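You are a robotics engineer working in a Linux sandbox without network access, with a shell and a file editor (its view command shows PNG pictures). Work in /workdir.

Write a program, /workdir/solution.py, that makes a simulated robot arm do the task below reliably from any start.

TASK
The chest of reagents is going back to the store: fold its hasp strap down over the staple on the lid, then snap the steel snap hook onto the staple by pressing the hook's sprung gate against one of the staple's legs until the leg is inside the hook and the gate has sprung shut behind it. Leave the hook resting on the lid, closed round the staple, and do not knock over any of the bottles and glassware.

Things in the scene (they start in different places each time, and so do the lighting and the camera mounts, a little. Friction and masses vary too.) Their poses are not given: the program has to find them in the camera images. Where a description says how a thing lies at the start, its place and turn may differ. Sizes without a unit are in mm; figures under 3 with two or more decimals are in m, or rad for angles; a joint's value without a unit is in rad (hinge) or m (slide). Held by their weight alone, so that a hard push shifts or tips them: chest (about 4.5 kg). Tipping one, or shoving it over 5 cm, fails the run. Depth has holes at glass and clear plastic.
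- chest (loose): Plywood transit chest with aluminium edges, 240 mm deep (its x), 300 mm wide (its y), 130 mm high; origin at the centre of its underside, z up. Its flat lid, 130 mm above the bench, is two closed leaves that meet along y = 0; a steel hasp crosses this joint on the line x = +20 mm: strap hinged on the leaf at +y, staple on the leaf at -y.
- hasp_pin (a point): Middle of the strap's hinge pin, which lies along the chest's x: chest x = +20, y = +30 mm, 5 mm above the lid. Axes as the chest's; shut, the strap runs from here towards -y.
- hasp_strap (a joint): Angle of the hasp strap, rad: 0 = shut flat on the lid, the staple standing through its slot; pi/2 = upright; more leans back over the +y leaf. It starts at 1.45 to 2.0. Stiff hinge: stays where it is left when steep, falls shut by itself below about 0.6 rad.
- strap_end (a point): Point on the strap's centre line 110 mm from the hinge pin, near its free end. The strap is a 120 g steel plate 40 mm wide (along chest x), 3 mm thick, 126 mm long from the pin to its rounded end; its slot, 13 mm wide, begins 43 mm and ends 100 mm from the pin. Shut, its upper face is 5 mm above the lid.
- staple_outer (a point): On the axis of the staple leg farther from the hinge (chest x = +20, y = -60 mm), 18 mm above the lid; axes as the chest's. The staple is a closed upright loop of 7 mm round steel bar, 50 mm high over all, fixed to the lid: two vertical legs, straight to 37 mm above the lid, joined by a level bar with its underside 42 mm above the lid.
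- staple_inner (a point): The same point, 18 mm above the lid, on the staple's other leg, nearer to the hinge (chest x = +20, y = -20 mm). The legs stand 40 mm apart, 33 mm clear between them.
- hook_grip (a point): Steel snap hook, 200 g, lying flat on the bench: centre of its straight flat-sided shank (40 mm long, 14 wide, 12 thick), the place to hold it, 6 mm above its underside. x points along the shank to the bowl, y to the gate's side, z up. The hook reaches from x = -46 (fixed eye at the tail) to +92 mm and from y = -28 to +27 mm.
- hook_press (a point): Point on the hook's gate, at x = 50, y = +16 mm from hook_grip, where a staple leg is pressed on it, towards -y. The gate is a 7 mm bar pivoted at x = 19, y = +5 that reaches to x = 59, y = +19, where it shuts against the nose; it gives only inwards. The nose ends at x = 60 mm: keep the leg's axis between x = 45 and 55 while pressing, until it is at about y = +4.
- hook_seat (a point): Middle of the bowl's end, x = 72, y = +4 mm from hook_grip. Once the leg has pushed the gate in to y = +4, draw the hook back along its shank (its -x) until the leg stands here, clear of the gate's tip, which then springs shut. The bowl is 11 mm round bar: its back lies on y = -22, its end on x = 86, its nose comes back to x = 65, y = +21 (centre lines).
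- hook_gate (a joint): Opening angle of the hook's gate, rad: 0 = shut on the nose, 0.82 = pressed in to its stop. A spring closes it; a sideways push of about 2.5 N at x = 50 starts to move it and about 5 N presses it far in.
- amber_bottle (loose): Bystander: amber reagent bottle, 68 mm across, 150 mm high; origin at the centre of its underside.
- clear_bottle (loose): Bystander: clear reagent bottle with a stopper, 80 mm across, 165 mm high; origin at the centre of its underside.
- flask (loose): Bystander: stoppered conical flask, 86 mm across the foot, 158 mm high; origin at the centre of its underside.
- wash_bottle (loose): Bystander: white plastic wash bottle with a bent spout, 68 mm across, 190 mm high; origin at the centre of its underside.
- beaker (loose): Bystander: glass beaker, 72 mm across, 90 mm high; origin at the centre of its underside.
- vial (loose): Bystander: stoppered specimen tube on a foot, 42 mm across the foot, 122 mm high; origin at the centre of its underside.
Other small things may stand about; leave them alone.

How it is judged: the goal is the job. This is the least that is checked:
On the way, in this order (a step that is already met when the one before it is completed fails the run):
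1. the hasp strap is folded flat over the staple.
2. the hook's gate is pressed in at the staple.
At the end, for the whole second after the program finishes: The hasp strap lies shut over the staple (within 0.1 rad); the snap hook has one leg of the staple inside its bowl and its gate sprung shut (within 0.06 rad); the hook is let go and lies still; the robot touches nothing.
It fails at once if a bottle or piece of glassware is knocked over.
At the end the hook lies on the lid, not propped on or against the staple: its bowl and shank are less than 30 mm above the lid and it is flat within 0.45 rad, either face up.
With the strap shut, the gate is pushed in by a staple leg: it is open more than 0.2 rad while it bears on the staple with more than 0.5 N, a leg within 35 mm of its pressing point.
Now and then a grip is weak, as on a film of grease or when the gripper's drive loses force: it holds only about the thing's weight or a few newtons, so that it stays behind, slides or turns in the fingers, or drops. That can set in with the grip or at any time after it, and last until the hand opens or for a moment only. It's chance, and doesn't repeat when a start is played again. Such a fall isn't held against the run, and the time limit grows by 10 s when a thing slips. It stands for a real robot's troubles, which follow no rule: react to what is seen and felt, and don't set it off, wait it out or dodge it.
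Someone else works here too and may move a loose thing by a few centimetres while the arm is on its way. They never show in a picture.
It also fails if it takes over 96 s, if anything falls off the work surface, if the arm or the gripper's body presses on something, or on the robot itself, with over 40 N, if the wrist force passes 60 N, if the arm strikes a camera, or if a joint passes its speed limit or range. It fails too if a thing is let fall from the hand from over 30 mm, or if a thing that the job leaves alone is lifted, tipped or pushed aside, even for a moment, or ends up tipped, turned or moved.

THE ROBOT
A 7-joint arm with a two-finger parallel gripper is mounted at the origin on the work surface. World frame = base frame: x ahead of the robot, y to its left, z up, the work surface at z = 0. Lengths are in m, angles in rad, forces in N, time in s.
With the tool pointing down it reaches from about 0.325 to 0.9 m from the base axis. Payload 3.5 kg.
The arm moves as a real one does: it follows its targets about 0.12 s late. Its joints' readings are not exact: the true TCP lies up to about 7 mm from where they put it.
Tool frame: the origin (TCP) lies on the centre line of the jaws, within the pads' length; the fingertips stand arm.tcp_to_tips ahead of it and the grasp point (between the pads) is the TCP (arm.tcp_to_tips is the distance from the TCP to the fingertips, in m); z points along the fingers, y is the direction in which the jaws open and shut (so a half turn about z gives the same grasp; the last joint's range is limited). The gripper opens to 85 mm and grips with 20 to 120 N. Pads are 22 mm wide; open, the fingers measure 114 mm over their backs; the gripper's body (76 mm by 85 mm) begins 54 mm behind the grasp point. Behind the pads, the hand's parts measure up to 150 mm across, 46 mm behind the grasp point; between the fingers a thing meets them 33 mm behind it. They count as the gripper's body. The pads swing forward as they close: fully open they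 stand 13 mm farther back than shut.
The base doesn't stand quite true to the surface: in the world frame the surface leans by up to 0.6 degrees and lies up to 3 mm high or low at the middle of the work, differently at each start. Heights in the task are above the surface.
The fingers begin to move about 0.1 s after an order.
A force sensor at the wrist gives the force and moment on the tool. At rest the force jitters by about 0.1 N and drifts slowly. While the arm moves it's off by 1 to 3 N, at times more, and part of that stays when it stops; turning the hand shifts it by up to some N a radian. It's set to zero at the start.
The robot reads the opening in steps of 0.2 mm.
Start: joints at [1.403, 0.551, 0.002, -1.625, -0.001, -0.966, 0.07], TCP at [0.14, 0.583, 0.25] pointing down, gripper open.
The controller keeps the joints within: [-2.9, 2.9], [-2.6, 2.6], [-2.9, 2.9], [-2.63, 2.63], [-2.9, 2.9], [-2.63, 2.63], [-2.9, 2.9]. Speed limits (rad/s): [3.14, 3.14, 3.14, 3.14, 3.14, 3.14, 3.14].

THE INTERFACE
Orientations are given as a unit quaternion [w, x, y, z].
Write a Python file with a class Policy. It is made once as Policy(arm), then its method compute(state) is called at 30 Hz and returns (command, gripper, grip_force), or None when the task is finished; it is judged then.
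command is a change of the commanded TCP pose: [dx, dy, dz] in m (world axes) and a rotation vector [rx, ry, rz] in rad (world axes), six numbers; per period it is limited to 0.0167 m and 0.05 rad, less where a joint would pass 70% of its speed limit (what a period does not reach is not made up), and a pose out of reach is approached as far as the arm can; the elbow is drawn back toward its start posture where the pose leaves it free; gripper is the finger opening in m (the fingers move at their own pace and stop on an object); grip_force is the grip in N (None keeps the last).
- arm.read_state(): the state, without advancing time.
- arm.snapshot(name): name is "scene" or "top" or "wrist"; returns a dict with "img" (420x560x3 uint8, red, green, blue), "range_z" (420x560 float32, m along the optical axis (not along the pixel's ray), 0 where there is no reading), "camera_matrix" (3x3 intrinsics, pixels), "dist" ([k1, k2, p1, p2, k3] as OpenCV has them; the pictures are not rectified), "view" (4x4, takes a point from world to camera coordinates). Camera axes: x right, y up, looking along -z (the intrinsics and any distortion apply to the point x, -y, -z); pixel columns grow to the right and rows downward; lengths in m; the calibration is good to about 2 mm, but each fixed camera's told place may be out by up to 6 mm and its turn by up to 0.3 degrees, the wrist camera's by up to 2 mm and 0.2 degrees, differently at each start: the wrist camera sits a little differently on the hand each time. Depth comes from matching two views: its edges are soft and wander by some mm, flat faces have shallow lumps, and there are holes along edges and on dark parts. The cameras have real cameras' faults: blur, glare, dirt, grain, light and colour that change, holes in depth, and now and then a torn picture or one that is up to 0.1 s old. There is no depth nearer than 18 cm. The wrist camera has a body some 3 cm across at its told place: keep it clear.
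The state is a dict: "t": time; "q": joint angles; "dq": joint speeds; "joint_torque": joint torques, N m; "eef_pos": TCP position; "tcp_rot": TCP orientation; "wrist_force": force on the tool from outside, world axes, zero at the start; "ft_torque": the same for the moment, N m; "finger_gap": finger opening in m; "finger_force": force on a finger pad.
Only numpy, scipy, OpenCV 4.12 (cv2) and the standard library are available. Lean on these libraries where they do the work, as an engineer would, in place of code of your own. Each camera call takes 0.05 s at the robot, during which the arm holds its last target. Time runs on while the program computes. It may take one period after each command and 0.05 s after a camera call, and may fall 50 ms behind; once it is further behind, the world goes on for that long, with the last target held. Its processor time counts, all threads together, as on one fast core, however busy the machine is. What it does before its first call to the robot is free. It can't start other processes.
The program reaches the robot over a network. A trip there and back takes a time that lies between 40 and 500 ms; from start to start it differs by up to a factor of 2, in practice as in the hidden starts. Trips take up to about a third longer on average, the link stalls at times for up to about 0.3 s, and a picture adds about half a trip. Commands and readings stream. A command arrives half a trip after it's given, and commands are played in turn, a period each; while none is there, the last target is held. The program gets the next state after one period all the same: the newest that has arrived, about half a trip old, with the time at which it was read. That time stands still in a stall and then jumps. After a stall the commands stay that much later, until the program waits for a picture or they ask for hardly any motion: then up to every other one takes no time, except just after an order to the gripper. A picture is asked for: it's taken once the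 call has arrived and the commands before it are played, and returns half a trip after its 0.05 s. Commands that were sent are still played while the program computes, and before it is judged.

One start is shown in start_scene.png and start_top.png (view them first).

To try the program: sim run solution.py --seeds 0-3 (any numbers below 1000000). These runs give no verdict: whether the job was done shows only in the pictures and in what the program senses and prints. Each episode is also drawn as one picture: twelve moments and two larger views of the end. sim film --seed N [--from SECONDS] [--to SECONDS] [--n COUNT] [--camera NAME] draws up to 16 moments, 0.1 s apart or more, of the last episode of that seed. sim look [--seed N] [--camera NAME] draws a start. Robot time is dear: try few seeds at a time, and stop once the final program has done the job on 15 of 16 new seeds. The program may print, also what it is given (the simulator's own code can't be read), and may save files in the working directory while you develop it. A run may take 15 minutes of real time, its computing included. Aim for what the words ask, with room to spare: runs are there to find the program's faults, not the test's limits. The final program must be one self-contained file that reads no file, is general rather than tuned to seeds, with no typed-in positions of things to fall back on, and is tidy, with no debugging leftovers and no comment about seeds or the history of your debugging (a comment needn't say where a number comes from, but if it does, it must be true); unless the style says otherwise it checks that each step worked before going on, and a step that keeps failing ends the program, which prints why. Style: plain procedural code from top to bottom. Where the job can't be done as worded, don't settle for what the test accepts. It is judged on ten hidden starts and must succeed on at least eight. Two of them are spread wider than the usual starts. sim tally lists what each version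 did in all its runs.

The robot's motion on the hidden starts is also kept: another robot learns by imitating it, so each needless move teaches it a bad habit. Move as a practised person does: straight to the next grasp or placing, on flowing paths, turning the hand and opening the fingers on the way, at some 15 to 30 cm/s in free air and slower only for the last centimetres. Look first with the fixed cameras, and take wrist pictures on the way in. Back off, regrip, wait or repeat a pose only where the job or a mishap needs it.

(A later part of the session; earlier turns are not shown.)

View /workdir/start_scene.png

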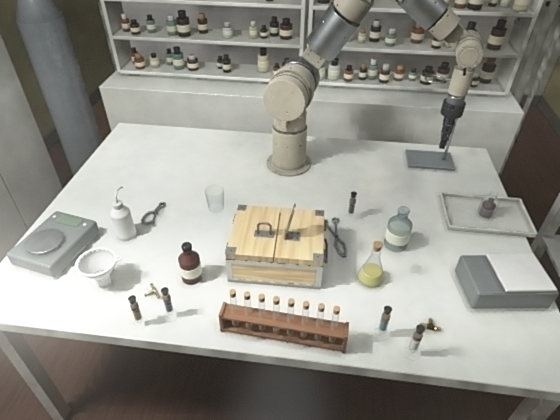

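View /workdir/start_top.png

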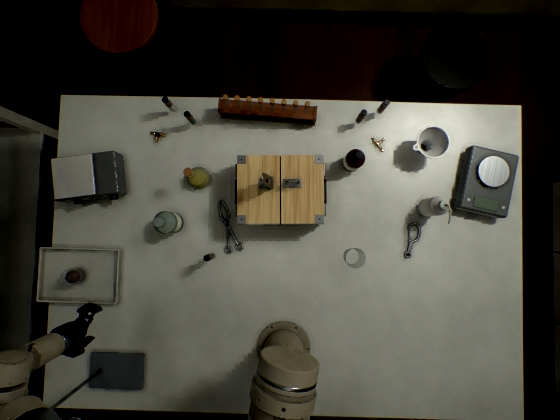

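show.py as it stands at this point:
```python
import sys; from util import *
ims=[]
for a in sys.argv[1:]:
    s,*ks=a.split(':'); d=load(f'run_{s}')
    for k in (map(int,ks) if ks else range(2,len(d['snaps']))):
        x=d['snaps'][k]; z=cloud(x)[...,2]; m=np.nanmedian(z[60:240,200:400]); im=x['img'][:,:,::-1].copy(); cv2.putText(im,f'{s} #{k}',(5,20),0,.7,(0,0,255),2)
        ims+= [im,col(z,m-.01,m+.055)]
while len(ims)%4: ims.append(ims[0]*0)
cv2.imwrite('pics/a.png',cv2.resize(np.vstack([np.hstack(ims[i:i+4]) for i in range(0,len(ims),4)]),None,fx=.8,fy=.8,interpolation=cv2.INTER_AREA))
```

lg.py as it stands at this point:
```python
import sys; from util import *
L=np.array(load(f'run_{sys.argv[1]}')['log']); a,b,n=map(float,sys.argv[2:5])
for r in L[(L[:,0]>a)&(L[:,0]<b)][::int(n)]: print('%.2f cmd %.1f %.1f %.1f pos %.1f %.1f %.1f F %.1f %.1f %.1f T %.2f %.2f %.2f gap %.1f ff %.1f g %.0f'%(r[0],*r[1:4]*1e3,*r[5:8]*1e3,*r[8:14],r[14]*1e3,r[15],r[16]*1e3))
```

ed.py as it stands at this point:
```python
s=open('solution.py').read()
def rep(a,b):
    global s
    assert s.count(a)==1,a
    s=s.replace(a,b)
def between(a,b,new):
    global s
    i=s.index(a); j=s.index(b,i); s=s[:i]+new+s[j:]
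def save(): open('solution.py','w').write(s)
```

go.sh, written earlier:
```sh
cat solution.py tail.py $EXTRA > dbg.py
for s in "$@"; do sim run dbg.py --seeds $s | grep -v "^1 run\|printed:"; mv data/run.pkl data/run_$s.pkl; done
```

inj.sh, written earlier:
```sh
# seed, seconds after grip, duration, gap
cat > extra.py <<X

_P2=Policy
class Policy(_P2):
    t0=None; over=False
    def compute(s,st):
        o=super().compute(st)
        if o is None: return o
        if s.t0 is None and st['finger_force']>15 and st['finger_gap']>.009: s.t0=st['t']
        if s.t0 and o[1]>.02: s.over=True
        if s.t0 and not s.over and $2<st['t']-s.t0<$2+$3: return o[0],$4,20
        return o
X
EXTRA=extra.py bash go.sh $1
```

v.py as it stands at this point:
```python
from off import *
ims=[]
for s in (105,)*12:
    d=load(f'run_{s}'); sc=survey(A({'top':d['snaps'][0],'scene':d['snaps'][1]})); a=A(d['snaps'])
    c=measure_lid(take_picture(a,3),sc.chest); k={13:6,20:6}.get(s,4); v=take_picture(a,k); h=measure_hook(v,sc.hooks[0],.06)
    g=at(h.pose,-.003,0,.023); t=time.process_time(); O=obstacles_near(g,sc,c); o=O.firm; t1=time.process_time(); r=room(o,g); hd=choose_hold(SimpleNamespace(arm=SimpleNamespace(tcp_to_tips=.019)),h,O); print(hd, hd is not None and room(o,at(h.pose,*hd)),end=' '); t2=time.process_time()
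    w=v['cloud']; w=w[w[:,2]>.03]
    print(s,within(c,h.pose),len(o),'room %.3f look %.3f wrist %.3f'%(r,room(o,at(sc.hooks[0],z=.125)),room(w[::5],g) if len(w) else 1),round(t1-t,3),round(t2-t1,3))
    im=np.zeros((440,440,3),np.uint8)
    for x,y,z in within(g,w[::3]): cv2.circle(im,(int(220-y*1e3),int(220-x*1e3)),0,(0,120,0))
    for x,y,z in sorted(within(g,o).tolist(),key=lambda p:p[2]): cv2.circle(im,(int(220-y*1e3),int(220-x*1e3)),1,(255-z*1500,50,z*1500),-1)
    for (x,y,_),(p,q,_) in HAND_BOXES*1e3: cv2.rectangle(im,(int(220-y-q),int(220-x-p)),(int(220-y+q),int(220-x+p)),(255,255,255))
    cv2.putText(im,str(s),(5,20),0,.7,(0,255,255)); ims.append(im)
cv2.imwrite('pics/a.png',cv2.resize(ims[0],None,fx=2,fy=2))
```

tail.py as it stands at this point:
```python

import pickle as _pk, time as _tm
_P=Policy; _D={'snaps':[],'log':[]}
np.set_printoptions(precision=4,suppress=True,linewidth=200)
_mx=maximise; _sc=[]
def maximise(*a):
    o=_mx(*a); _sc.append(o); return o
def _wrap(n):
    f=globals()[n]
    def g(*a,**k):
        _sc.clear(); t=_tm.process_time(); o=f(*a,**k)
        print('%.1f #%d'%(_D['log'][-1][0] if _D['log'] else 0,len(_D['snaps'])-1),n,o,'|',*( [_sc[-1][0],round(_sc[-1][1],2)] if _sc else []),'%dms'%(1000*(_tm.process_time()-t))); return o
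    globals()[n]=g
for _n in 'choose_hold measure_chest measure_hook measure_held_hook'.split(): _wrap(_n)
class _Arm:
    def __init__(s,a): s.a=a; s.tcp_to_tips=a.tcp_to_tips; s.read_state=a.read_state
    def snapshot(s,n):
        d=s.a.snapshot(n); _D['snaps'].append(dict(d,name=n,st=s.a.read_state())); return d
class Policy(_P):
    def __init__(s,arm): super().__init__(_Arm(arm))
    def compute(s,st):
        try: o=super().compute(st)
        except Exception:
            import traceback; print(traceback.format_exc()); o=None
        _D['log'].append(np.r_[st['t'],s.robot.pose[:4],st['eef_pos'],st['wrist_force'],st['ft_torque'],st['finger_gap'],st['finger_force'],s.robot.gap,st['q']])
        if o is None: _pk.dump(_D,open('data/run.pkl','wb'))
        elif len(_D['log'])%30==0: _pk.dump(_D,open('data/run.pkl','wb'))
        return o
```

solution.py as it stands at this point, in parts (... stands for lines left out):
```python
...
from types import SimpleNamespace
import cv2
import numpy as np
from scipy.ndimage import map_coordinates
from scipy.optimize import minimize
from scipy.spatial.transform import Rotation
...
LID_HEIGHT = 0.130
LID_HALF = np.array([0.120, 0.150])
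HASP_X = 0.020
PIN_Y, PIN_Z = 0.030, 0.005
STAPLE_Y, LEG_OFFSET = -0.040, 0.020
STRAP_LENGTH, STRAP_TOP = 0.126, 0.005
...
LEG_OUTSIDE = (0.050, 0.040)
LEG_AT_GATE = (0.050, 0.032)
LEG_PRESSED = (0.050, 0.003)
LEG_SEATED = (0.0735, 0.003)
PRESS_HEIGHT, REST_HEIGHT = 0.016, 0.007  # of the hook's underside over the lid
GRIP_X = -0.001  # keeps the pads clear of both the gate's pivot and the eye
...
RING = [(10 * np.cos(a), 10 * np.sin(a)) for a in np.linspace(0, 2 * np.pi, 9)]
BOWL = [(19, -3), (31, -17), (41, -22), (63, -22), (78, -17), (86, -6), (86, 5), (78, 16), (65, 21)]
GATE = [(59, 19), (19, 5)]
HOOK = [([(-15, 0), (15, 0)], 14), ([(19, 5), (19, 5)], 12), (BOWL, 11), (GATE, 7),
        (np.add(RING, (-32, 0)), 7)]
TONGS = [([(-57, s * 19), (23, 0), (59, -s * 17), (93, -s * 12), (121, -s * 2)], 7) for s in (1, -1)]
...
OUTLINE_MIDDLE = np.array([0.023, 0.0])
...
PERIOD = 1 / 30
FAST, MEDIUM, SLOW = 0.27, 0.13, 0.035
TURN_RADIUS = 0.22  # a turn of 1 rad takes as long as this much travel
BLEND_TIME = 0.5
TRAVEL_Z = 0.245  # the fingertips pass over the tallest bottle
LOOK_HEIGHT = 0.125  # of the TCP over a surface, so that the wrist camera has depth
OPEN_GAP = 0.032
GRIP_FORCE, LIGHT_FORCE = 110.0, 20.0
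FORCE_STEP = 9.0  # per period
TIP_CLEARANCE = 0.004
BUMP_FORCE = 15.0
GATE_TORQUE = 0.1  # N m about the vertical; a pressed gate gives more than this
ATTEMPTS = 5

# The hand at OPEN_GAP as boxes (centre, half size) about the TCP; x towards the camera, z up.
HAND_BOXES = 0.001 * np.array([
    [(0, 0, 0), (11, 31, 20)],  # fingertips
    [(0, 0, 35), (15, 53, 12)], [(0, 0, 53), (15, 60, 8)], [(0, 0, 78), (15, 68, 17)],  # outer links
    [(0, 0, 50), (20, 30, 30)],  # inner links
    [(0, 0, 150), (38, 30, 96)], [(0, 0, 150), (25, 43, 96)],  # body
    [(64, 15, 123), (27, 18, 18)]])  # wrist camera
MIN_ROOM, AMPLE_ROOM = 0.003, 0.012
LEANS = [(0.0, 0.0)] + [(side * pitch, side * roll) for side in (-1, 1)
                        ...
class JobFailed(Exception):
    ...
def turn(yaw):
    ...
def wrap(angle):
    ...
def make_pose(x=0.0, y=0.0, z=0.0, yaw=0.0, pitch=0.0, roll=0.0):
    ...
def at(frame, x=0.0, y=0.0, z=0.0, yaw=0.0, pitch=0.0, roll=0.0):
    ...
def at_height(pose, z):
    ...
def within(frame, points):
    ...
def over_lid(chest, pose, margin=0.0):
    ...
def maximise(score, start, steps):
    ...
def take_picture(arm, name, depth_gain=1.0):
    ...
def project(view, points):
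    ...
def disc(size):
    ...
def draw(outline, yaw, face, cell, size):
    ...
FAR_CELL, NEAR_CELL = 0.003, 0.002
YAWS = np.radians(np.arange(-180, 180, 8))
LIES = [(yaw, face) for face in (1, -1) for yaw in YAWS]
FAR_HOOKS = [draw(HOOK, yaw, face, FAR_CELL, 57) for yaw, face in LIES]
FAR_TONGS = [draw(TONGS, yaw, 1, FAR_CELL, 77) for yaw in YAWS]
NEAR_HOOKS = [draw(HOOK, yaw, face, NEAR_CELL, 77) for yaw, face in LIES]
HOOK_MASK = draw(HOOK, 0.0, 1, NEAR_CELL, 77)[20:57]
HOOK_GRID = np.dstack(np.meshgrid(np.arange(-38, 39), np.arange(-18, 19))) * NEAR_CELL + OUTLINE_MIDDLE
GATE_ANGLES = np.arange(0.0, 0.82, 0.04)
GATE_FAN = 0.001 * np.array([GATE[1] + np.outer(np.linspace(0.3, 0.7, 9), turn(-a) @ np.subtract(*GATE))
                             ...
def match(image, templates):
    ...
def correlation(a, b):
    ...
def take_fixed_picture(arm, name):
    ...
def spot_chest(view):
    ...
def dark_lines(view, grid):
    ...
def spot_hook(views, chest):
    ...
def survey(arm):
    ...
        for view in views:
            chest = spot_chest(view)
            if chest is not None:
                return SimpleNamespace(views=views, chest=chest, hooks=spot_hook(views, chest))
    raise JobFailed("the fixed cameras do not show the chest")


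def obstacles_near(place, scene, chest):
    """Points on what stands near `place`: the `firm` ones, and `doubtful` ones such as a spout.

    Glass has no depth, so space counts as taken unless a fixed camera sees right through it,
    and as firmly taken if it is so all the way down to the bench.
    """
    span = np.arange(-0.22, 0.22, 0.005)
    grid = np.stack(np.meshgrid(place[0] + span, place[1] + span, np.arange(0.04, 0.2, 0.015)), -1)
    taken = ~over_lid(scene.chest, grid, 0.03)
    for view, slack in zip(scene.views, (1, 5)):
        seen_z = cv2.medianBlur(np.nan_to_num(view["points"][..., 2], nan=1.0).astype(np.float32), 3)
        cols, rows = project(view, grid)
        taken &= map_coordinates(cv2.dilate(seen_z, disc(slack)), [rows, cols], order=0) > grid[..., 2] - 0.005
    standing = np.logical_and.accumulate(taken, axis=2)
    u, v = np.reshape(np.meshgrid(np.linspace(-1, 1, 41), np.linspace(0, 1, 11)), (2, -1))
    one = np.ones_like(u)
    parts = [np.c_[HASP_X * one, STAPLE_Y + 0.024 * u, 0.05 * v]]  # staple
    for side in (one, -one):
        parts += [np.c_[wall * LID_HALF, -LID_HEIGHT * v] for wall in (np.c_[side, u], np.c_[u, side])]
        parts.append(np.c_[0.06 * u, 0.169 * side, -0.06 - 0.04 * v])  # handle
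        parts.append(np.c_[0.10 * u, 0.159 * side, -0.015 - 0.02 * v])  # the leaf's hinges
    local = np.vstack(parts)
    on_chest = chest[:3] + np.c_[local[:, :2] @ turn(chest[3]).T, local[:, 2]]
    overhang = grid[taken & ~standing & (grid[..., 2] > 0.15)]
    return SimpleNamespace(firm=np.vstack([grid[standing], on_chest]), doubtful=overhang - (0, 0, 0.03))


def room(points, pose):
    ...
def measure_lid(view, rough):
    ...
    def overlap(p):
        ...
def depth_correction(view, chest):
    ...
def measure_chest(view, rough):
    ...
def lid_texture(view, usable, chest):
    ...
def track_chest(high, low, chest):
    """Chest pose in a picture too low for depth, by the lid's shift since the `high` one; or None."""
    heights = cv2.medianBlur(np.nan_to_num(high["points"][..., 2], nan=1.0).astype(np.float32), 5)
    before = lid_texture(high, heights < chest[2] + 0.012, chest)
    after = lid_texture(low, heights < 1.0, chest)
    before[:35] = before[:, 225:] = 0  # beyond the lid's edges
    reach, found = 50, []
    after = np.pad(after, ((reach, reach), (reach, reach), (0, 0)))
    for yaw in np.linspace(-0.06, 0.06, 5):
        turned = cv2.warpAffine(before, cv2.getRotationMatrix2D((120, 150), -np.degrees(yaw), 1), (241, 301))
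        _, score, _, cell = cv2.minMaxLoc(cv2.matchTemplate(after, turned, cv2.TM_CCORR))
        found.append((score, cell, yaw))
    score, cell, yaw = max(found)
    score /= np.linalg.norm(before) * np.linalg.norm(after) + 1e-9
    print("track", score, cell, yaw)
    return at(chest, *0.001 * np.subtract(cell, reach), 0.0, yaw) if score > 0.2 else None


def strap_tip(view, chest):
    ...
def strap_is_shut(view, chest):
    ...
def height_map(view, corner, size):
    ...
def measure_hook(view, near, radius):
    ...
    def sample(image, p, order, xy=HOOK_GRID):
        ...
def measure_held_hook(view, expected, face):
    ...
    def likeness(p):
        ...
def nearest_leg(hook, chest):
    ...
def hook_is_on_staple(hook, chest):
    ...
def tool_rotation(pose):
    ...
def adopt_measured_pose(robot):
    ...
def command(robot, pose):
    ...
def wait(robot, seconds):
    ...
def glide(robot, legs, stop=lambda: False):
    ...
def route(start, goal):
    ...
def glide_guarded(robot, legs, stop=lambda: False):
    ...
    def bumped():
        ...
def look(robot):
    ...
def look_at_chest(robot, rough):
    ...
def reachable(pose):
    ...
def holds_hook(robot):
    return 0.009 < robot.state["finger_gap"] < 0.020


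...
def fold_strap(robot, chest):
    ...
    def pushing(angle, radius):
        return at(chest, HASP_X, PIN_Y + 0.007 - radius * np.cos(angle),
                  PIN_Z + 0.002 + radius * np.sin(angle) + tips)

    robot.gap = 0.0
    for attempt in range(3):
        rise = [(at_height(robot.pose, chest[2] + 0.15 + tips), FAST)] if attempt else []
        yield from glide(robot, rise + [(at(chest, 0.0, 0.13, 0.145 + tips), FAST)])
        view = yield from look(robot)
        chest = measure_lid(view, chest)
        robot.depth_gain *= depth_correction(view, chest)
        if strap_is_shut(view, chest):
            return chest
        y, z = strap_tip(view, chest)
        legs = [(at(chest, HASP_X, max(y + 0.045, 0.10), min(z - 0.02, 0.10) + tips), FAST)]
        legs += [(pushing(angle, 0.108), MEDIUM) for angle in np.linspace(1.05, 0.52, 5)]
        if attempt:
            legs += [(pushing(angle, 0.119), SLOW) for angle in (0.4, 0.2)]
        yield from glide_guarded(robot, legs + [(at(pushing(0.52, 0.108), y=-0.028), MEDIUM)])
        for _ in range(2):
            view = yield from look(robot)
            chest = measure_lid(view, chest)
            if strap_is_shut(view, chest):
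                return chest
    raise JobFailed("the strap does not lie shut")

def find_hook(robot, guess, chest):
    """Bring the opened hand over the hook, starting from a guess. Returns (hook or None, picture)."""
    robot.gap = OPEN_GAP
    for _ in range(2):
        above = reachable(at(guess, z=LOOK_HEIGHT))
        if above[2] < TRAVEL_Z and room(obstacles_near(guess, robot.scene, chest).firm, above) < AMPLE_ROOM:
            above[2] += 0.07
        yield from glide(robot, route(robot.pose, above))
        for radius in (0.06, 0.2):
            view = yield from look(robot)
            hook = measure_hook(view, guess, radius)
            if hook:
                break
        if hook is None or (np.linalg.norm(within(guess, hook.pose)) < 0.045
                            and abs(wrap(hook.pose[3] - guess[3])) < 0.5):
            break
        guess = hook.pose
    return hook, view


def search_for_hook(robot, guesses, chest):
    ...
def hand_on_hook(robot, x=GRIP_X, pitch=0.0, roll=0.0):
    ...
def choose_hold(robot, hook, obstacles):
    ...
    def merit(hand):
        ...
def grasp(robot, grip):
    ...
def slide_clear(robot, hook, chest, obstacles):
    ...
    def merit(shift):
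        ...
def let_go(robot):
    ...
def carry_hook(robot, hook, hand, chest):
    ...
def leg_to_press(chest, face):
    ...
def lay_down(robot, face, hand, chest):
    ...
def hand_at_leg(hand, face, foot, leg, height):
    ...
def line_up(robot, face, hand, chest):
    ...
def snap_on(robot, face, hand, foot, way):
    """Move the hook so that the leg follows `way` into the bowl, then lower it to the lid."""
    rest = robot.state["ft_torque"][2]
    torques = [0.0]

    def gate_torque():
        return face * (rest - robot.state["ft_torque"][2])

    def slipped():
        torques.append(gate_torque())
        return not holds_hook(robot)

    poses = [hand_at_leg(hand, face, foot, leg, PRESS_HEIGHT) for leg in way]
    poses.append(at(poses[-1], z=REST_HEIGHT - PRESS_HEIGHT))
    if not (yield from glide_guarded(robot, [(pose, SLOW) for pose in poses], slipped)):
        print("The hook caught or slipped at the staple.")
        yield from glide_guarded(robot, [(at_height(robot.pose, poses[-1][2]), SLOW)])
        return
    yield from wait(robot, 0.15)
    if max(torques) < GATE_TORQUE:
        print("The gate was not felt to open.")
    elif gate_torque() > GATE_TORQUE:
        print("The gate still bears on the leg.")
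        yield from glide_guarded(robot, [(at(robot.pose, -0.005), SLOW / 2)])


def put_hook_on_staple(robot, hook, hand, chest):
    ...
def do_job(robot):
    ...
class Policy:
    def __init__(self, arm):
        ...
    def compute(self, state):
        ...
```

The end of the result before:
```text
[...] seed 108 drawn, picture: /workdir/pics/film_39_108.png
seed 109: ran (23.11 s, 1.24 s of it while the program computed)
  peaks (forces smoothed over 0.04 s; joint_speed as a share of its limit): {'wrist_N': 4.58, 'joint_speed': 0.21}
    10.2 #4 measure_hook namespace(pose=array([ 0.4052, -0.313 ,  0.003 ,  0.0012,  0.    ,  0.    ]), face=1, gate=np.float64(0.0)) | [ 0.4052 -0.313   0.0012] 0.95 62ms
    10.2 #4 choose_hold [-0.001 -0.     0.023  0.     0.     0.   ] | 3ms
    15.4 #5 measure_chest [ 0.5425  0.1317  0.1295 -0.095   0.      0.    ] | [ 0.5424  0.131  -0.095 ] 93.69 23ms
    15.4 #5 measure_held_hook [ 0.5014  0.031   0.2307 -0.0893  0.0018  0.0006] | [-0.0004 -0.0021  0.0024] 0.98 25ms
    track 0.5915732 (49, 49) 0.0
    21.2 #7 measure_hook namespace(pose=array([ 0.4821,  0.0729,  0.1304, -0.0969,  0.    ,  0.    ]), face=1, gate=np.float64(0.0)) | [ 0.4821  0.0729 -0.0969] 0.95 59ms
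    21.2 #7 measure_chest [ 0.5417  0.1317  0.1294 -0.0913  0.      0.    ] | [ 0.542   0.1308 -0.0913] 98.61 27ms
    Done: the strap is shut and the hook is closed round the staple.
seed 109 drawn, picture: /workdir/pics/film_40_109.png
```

```bash
cd /workdir; python3 show.py 107:5:6 108:7:8:9:10; python3 lg.py 108 25.5 28.6 4; sed -i 's/for s in (105,)\*12/for s in (107,)/; s/k={13:6,20:6}.get(s,4)/k=6/; s/sc.hooks\[0\],.06/sc.hooks[0],.2/' v.py; sed -i 's/a.png/b.png/' v.py; python3 v.py
```

View /workdir/pics/a.png

View /workdir/pics/b.png

```text
25.51 cmd 479.4 33.0 166.4 pos 479.3 33.1 166.3 F 0.2 -0.3 -2.2 T 0.03 -0.29 0.01 gap 9.5 ff 111.0 g 0
25.64 cmd 479.4 32.1 166.4 pos 479.3 33.1 166.3 F 0.4 -0.3 -2.1 T 0.03 -0.29 0.00 gap 9.5 ff 111.0 g 0
25.78 cmd 479.4 28.9 166.4 pos 479.3 33.1 166.2 F 0.1 -0.2 -2.1 T 0.03 -0.29 0.00 gap 9.5 ff 111.0 g 0
25.89 cmd 479.6 24.3 166.4 pos 479.2 32.8 166.0 F 0.4 -0.2 -2.1 T 0.04 -0.29 0.00 gap 9.5 ff 111.0 g 0
26.02 cmd 480.2 19.7 166.4 pos 479.2 30.8 166.1 F 0.1 -0.2 -2.3 T 0.05 -0.28 -0.01 gap 9.5 ff 111.0 g 0
26.18 cmd 480.9 15.1 166.4 pos 479.4 25.7 166.2 F -0.1 -0.0 -2.3 T 0.03 -0.27 0.01 gap 9.5 ff 111.0 g 0
26.32 cmd 481.6 10.5 166.4 pos 479.8 21.4 166.2 F 0.9 -0.9 -2.0 T 0.04 -0.29 0.01 gap 9.5 ff 111.0 g 0
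26.44 cmd 482.3 5.9 166.4 pos 480.4 17.1 166.2 F 0.4 -1.2 -2.5 T 0.03 -0.29 0.01 gap 9.5 ff 111.0 g 0
26.57 cmd 482.9 1.3 166.4 pos 481.1 14.2 166.0 F 0.1 1.9 -2.6 T 0.54 -0.28 -0.01 gap 9.5 ff 111.0 g 0
26.71 cmd 482.2 -2.3 166.4 pos 481.6 9.0 166.1 F -0.4 2.4 -1.7 T 0.60 -0.19 -0.02 gap 9.5 ff 111.0 g 0
26.81 cmd 479.0 -4.0 166.4 pos 482.0 5.4 166.1 F -0.6 2.6 -1.8 T 0.69 -0.10 -0.02 gap 9.5 ff 111.0 g 0
26.98 cmd 474.5 -4.8 166.4 pos 482.5 -0.4 166.0 F -0.3 2.8 -1.8 T 0.78 -0.21 -0.02 gap 9.5 ff 111.1 g 0
27.10 cmd 469.9 -5.5 166.4 pos 480.9 -2.9 166.0 F -0.1 2.8 -2.3 T 0.77 -0.19 -0.01 gap 9.5 ff 111.1 g 0
27.25 cmd 465.3 -6.2 166.3 pos 476.3 -4.4 166.2 F -0.3 2.8 -2.5 T 0.69 -0.20 -0.00 gap 9.5 ff 111.1 g 0
27.37 cmd 461.8 -6.7 165.2 pos 472.3 -5.1 166.4 F -0.1 1.8 -2.1 T 0.60 -0.15 0.01 gap 9.5 ff 111.1 g 0
27.51 cmd 460.5 -6.9 161.9 pos 466.9 -6.7 166.3 F 0.3 -1.6 -3.0 T -0.05 -0.30 0.01 gap 9.5 ff 111.0 g 0
27.62 cmd 460.4 -6.9 158.6 pos 464.4 -7.3 166.2 F -0.1 -0.4 -2.1 T 0.03 -0.28 0.01 gap 9.5 ff 111.0 g 0
27.78 cmd 460.4 -6.9 157.5 pos 461.2 -7.2 163.8 F -0.2 -0.4 -2.3 T 0.03 -0.28 0.01 gap 9.5 ff 111.0 g 0
27.89 cmd 460.4 -6.9 157.4 pos 460.8 -6.9 161.0 F 0.2 -0.4 -2.4 T 0.04 -0.30 0.01 gap 9.5 ff 111.0 g 0
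28.05 cmd 460.4 -6.9 157.4 pos 460.5 -7.0 157.8 F -0.1 -0.8 0.7 T 0.10 -0.26 0.01 gap 9.5 ff 111.3 g 32
28.16 cmd 460.4 -6.9 157.4 pos 460.4 -7.1 157.5 F -0.1 -0.8 1.3 T 0.10 -0.21 0.01 gap 9.5 ff 111.4 g 32
28.31 cmd 460.4 -6.9 157.4 pos 460.4 -7.0 157.1 F 0.2 -1.0 2.1 T 0.09 -0.24 0.02 gap 9.5 ff 111.5 g 32
28.44 cmd 460.4 -6.9 157.7 pos 460.1 -6.8 156.7 F 0.1 -0.8 -0.4 T 0.02 -0.23 0.01 gap 24.1 ff 0.0 g 32
28.55 cmd 460.4 -6.9 165.2 pos 460.2 -6.8 156.9 F 0.3 -0.6 -0.3 T 0.01 -0.24 0.01 gap 32.0 ff 0.0 g 32
None False 107 [-0.057  0.236 -0.131] 5484 room -0.006 look 0.020 wrist -0.010 0.019 0.018
```

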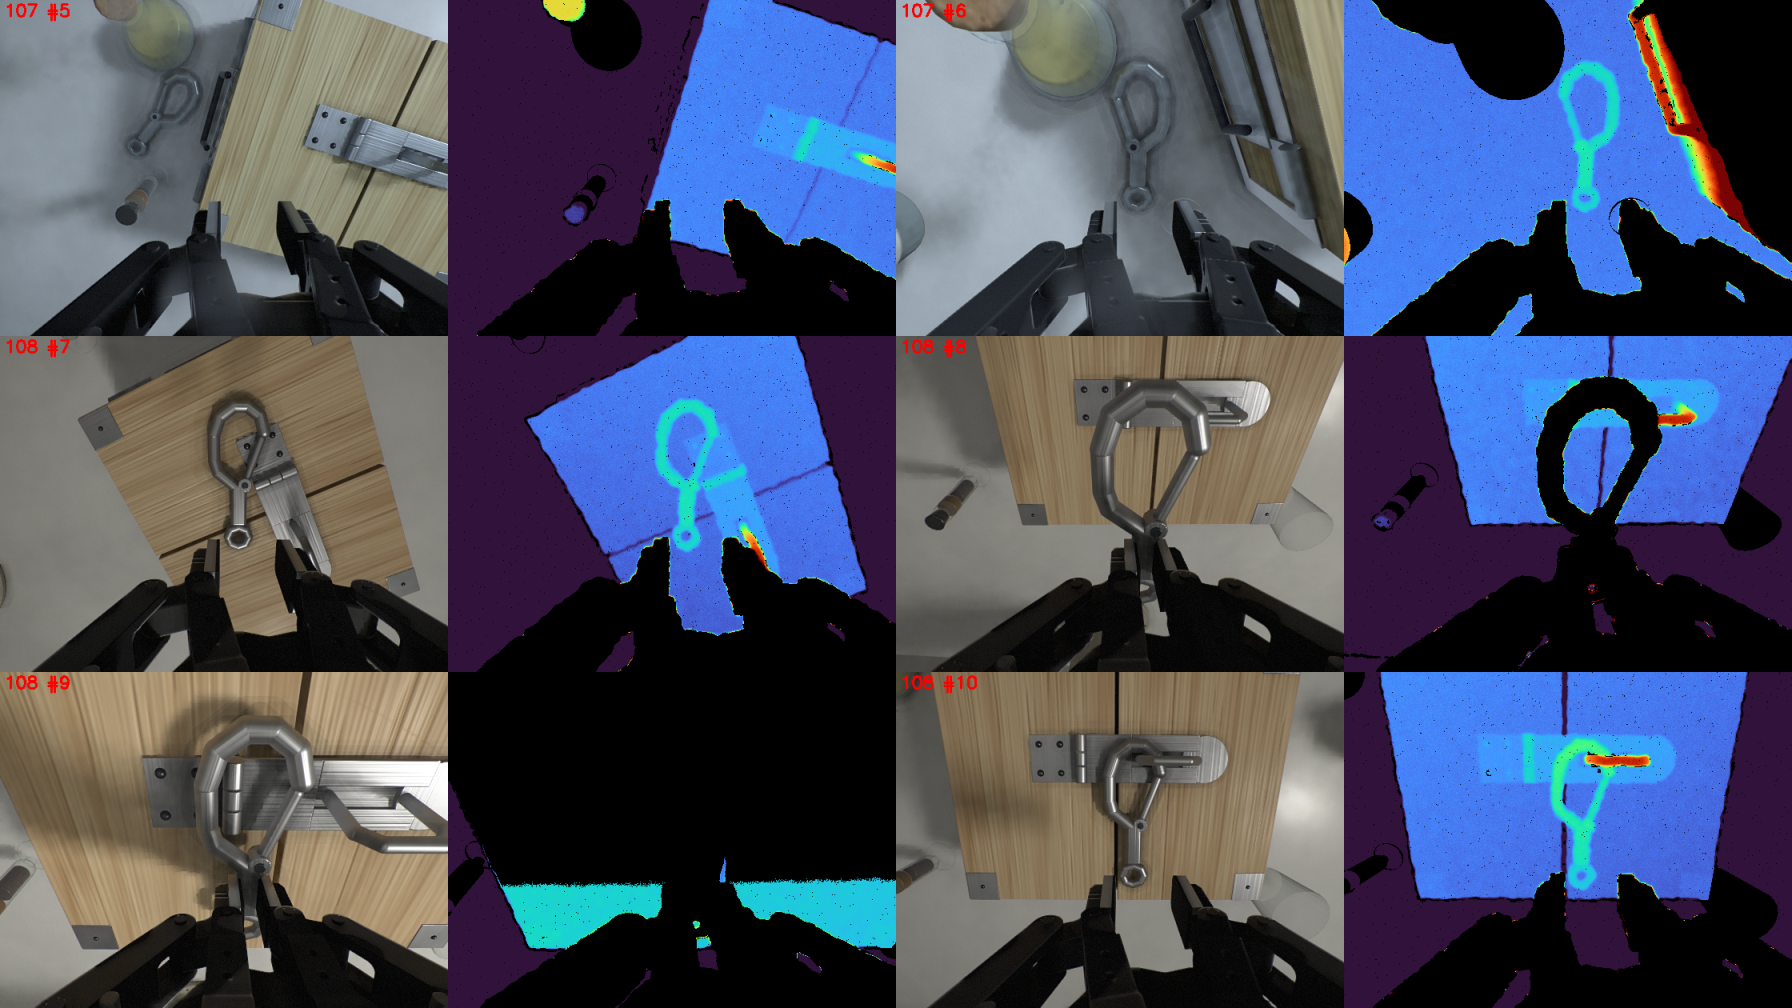

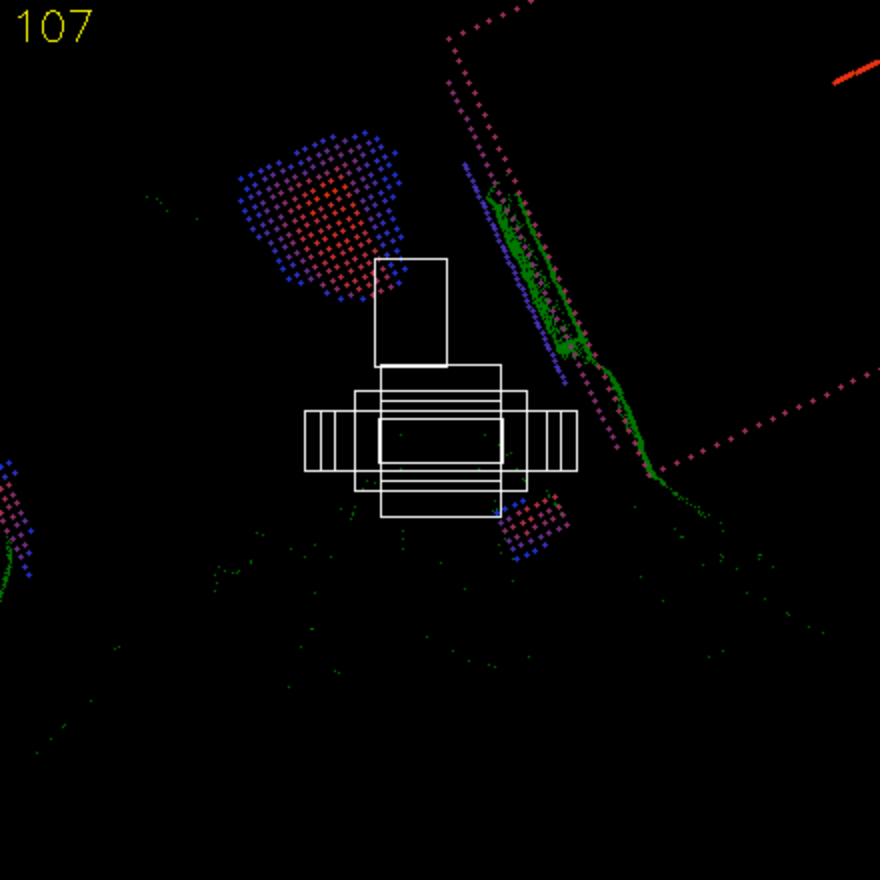

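```bash
cd /workdir; python3 - <<'E'
from ed import *
rep("0.009 < robot","0.005 < robot")
rep('    print("track", score, cell, yaw)\n','')
rep('''    rest = robot.state["ft_torque"][2]
''','''    rest = robot.state["ft_torque"]
''')
rep('face * (rest - robot.state["ft_torque"][2])','face * (robot.state["ft_torque"] - rest) @ robot.rotation.apply([0, 0, 1])')
rep("about the vertical;","about the hand's axis;")
rep('''    for _ in range(2):
        moved = track_chest(high, (yield from look(robot)), chest)
        if moved is not None:
            chest = moved
            break
    return hand, leg_to_press(chest, face)
''','''    latest = chest
    for _ in range(4):  # a chest that has been moved must show twice in the same place
        tracked = track_chest(high, (yield from look(robot)), chest)
        if tracked is not None:
            previous, latest = latest, tracked
            if np.linalg.norm(within(previous, latest)) < 0.003:
                break
    return hand, leg_to_press(latest, face)
''')
rep("    return at(chest, *0.001 * np.subtract(cell, reach), 0.0, yaw) if score > 0.2 else None","""    staple = at(chest, *(HASP_X, STAPLE_Y) + 0.001 * np.subtract(cell, reach), 0.0, yaw)
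    return at(staple, -HASP_X, -STAPLE_Y) if score > 0.2 else None""")
rep("def obstacles_near",'''def round_off(standing):
    """Trim each level of a round-footed blob of cells to a disc about the blob's axis."""
    rows, cols = np.indices(standing.shape[:2])
    count, labels, _, centres = cv2.connectedComponentsWithStats(standing[..., 0].astype(np.uint8))
    inset = np.dstack([cv2.distanceTransform(level.astype(np.uint8), cv2.DIST_L2, 5)
                       for level in np.moveaxis(standing, 2, 0)])
    trimmed = standing.copy()
    for i in range(1, count):
        blob = labels == i
        radii = inset[blob].max(axis=0)
        if blob.sum() < 1.6 * np.pi * radii[0] ** 2:
            trimmed[blob] &= np.hypot(cols - centres[i, 0], rows - centres[i, 1])[blob, None] < radii + 1.5
    return trimmed


def obstacles_near''')
rep("grid[standing]","grid[round_off(standing)]")
save()
E
sed -i "s/'choose_hold /'track_chest choose_hold /" tail.py
sed -i 's/for s in (107,)/for s in (107,0,4,11,13,100,105,102,8,38,20,109)/; s/k=6;/k={13:6,20:6,107:6}.get(s,4);/; s/cv2.resize(ims\[0\],None,fx=2,fy=2)/np.vstack([np.hstack(ims[i:i+4]) for i in (0,4,8)])/' v.py; python3 v.py
cat > inj2.sh <<'E'
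cat > extra.py <<X

_P2=Policy
class Policy(_P2):
    t0=None; over=False
    def compute(s,st):
        o=super().compute(st)
        if o is None: return o
        if s.t0 is None and st['ft_torque'][2]<-.14 and st['eef_pos'][2]>.14 and st['finger_force']>50: s.t0=st['t']
        if s.t0 and o[1]>.02: s.over=True
        if s.t0 and not s.over and $2<st['t']-s.t0: return o[0],.015,20
        return o
X
EXTRA=extra.py bash go.sh $1
E
bash inj2.sh 110 0.45; bash inj2.sh 111 0.0;  bash inj.sh 112 2.0 0.3 0.0139
```

View /workdir/pics/b.png

```text
None False 107 [-0.057  0.236 -0.131] 5283 room 0.003 look 0.020 wrist -0.010 0.02 0.018
[-0.001 -0.     0.023  0.     0.     0.   ] 0.02 0 [-0.192  0.298 -0.128] 6942 room 0.020 look 0.020 wrist -0.008 0.019 0.008
[-0.001 -0.     0.023  0.     0.     0.   ] 0.02 4 [-0.156  0.305 -0.13 ] 6954 room 0.020 look 0.020 wrist -0.010 0.015 0.006
[ 0.001 -0.     0.024  0.     0.15   0.   ] 0.02 11 [-0.179 -0.512 -0.129] 6079 room 0.008 look 0.020 wrist -0.014 0.02 0.007
[-0.001 -0.     0.023  0.     0.     0.   ] 0.02 13 [-0.072  0.276 -0.129] 6895 room 0.020 look 0.020 wrist -0.012 0.017 0.013
[-0.009 -0.     0.025  0.    -0.45   0.   ] 0.006689406805011906 100 [ 0.15  -0.174 -0.129] 5730 room -0.011 look 0.015 wrist -0.010 0.018 0.01
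None False 105 [-0.019  0.207 -0.13 ] 6716 room -0.013 look 0.012 wrist -0.020 0.017 0.014
[-0.001 -0.     0.023  0.     0.     0.   ] 0.02 102 [ 0.021  0.322 -0.128] 5950 room 0.020 look 0.020 wrist -0.011 0.018 0.005
[-0.009 -0.     0.025  0.    -0.45   0.   ] 0.01662387228736686 8 [ 0.037 -0.365 -0.13 ] 6192 room -0.003 look 0.017 wrist -0.018 0.018 0.011
[-0.001 -0.     0.023  0.     0.     0.   ] 0.018703337438656473 38 [-0.123 -0.29  -0.128] 6292 room 0.020 look 0.020 wrist -0.014 0.018 0.011
[-0.001 -0.     0.023  0.     0.     0.   ] 0.02 20 [-0.094 -0.438 -0.128] 7041 room 0.020 look 0.020 wrist -0.007 0.017 0.009
[-0.001 -0.     0.023  0.     0.     0.   ] 0.02 109 [-0.095 -0.455 -0.126] 5203 room 0.020 look 0.020 wrist -0.018 0.016 0.004
seed 110: ran (22.43 s, 1.4 s of it while the program computed)
  peaks (forces smoothed over 0.04 s; joint_speed as a share of its limit): {'wrist_N': 6.12, 'joint_speed': 0.24}
    9.8 #4 measure_hook namespace(pose=array([ 0.439 , -0.2992, -0.0025,  0.2264,  0.    ,  0.    ]), face=1, gate=np.float64(0.0)) | [ 0.439  -0.2992  0.2264] 0.96 66ms
    9.8 #4 choose_hold [-0.001 -0.     0.023  0.     0.     0.   ] | 7ms
    14.7 #5 measure_chest [ 0.554   0.0442  0.1292 -0.029   0.      0.    ] | [ 0.5552  0.0471 -0.029 ] 91.33 26ms
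    14.7 #5 measure_held_hook [ 0.5194 -0.0513  0.2348 -0.0274  0.0018  0.0022] | [-0.001  -0.0006 -0.0722] 0.98 27ms
    16.3 #6 track_chest [ 0.553   0.0432  0.1292 -0.029   0.      0.    ] | 61ms
    20.6 #7 measure_hook namespace(pose=array([ 0.5025, -0.0175,  0.1293, -0.004 ,  0.    ,  0.    ]), face=1, gate=np.float64(0.0)) | [ 0.5025 -0.0175 -0.004 ] 0.95 62ms
    20.6 #7 measure_chest [ 0.5535  0.0483  0.1292 -0.0295  0.      0.    ] | [ 0.5546  0.0484 -0.0295] 96.56 31ms
    Done: the strap is shut and the hook is closed round the staple.
seed 110 drawn, picture: /workdir/pics/film_41_110.png
seed 111: ran (22.83 s, 1.33 s of it while the program computed)
  peaks (forces smoothed over 0.04 s; joint_speed as a share of its limit): {'wrist_N': 36.06, 'joint_speed': 0.28}
    10.0 #4 measure_hook namespace(pose=array([ 0.5024, -0.3077,  0.0012,  0.5219,  0.    ,  0.    ]), face=1, gate=np.float64(0.0)) | [ 0.5024 -0.3077  0.5219] 0.96 58ms
    10.0 #4 choose_hold [-0.001 -0.     0.023  0.     0.     0.   ] | 4ms
    14.8 #5 measure_chest [0.5993 0.0349 0.1295 0.0065 0.     0.    ] | [0.5987 0.0352 0.0065] 91.26 25ms
    14.8 #5 measure_held_hook [ 0.5677 -0.0651  0.2343  0.0114  0.0009  0.0026] | [-0.001  -0.0004 -0.0607] 0.98 27ms
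    16.3 #6 track_chest [0.5983 0.0339 0.1295 0.0065 0.     0.    ] | 53ms
    The hook caught or slipped at the staple.
    21.1 #7 measure_hook namespace(pose=array([ 0.5488, -0.0182,  0.1306,  0.004 ,  0.    ,  0.    ]), face=1, gate=np.float64(0.0)) | [ 0.5488 -0.0182  0.004 ] 0.95 61ms
    21.1 #7 measure_chest [0.5983 0.0364 0.1295 0.0083 0.     0.    ] | [0.5988 0.0365 0.0083] 96.5 28ms
    Done: the strap is shut and the hook is closed round the staple.
seed 111 drawn, picture: /workdir/pics/film_42_111.png
seed 112: ran (32.31 s, 2.14 s of it while the program computed)
  peaks (forces smoothed over 0.04 s; joint_speed as a share of its limit): {'wrist_N': 8.33, 'joint_speed': 0.21}
    9.4 #4 measure_hook namespace(pose=array([ 0.4386, -0.3062, -0.0038, -0.2585,  0.    ,  0.    ]), face=1, gate=np.float64(0.0)) | [ 0.4386 -0.3062 -0.2585] 0.96 61ms
    9.4 #4 choose_hold [-0.001 -0.     0.023  0.     0.     0.   ] | 4ms
    13.8 #5 measure_chest [ 0.4895 -0.0099  0.1256 -0.048   0.      0.    ] | [ 0.4905 -0.0105 -0.048 ] 92.58 25ms
    13.8 #5 measure_held_hook None | [-0.002  -0.0005  0.2872] 0.98 27ms
    14.3 #6 measure_chest [ 0.4896 -0.0096  0.1255 -0.0511  0.      0.    ] | [ 0.4902 -0.01   -0.0511] 98.24 28ms
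    14.3 #6 measure_held_hook None | [ 0.0026 -0.0076  0.495 ] 0.32 39ms
    The hook has shifted in the fingers.
    15.8 #7 measure_hook None | [ 0.519  -0.0597  1.713 ] 0.41 62ms
    16.4 #8 measure_hook namespace(pose=array([ 0.4749, -0.3048, -0.0048, -1.3215,  0.    ,  0.    ]), face=-1, gate=np.float64(0.04)) | [ 0.4749 -0.3048 -1.3215] 0.97 258ms
    19.4 #9 measure_hook namespace(pose=array([ 0.474 , -0.3034, -0.0036, -1.3227,  0.    ,  0.    ]), face=-1, gate=np.float64(0.0)) | [ 0.474  -0.3034 -1.3227] 0.95 57ms
    19.4 #9 choose_hold [-0.001 -0.     0.023  0.     0.     0.   ] | 7ms
    24.6 #10 measure_chest [ 0.4887 -0.0081  0.125  -0.0545  0.      0.    ] | [ 0.4886 -0.0087 -0.0545] 90.62 27ms
    24.6 #10 measure_held_hook [ 0.4605  0.0109  0.231  -0.0516  0.0009 -0.0014] | [ 0.0006 -0.0004 -0.0696] 0.98 27ms
    26.1 #11 track_chest [ 0.4877 -0.0091  0.125  -0.0545  0.      0.    ] | 50ms
    30.4 #12 measure_hook namespace(pose=array([ 0.4335, -0.0231,  0.1261, -0.0457,  0.    ,  0.    ]), face=-1, gate=np.float64(0.0)) | [ 0.4335 -0.0231 -0.0457] 0.95 74ms
    30.4 #12 measure_chest [ 0.4886 -0.0083  0.1252 -0.0505  0.      0.    ] | [ 0.4898 -0.009  -0.0505] 96.55 30ms
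    Done: the strap is shut and the hook is closed round the staple.
seed 112 drawn, picture: /workdir/pics/film_43_112.png
```

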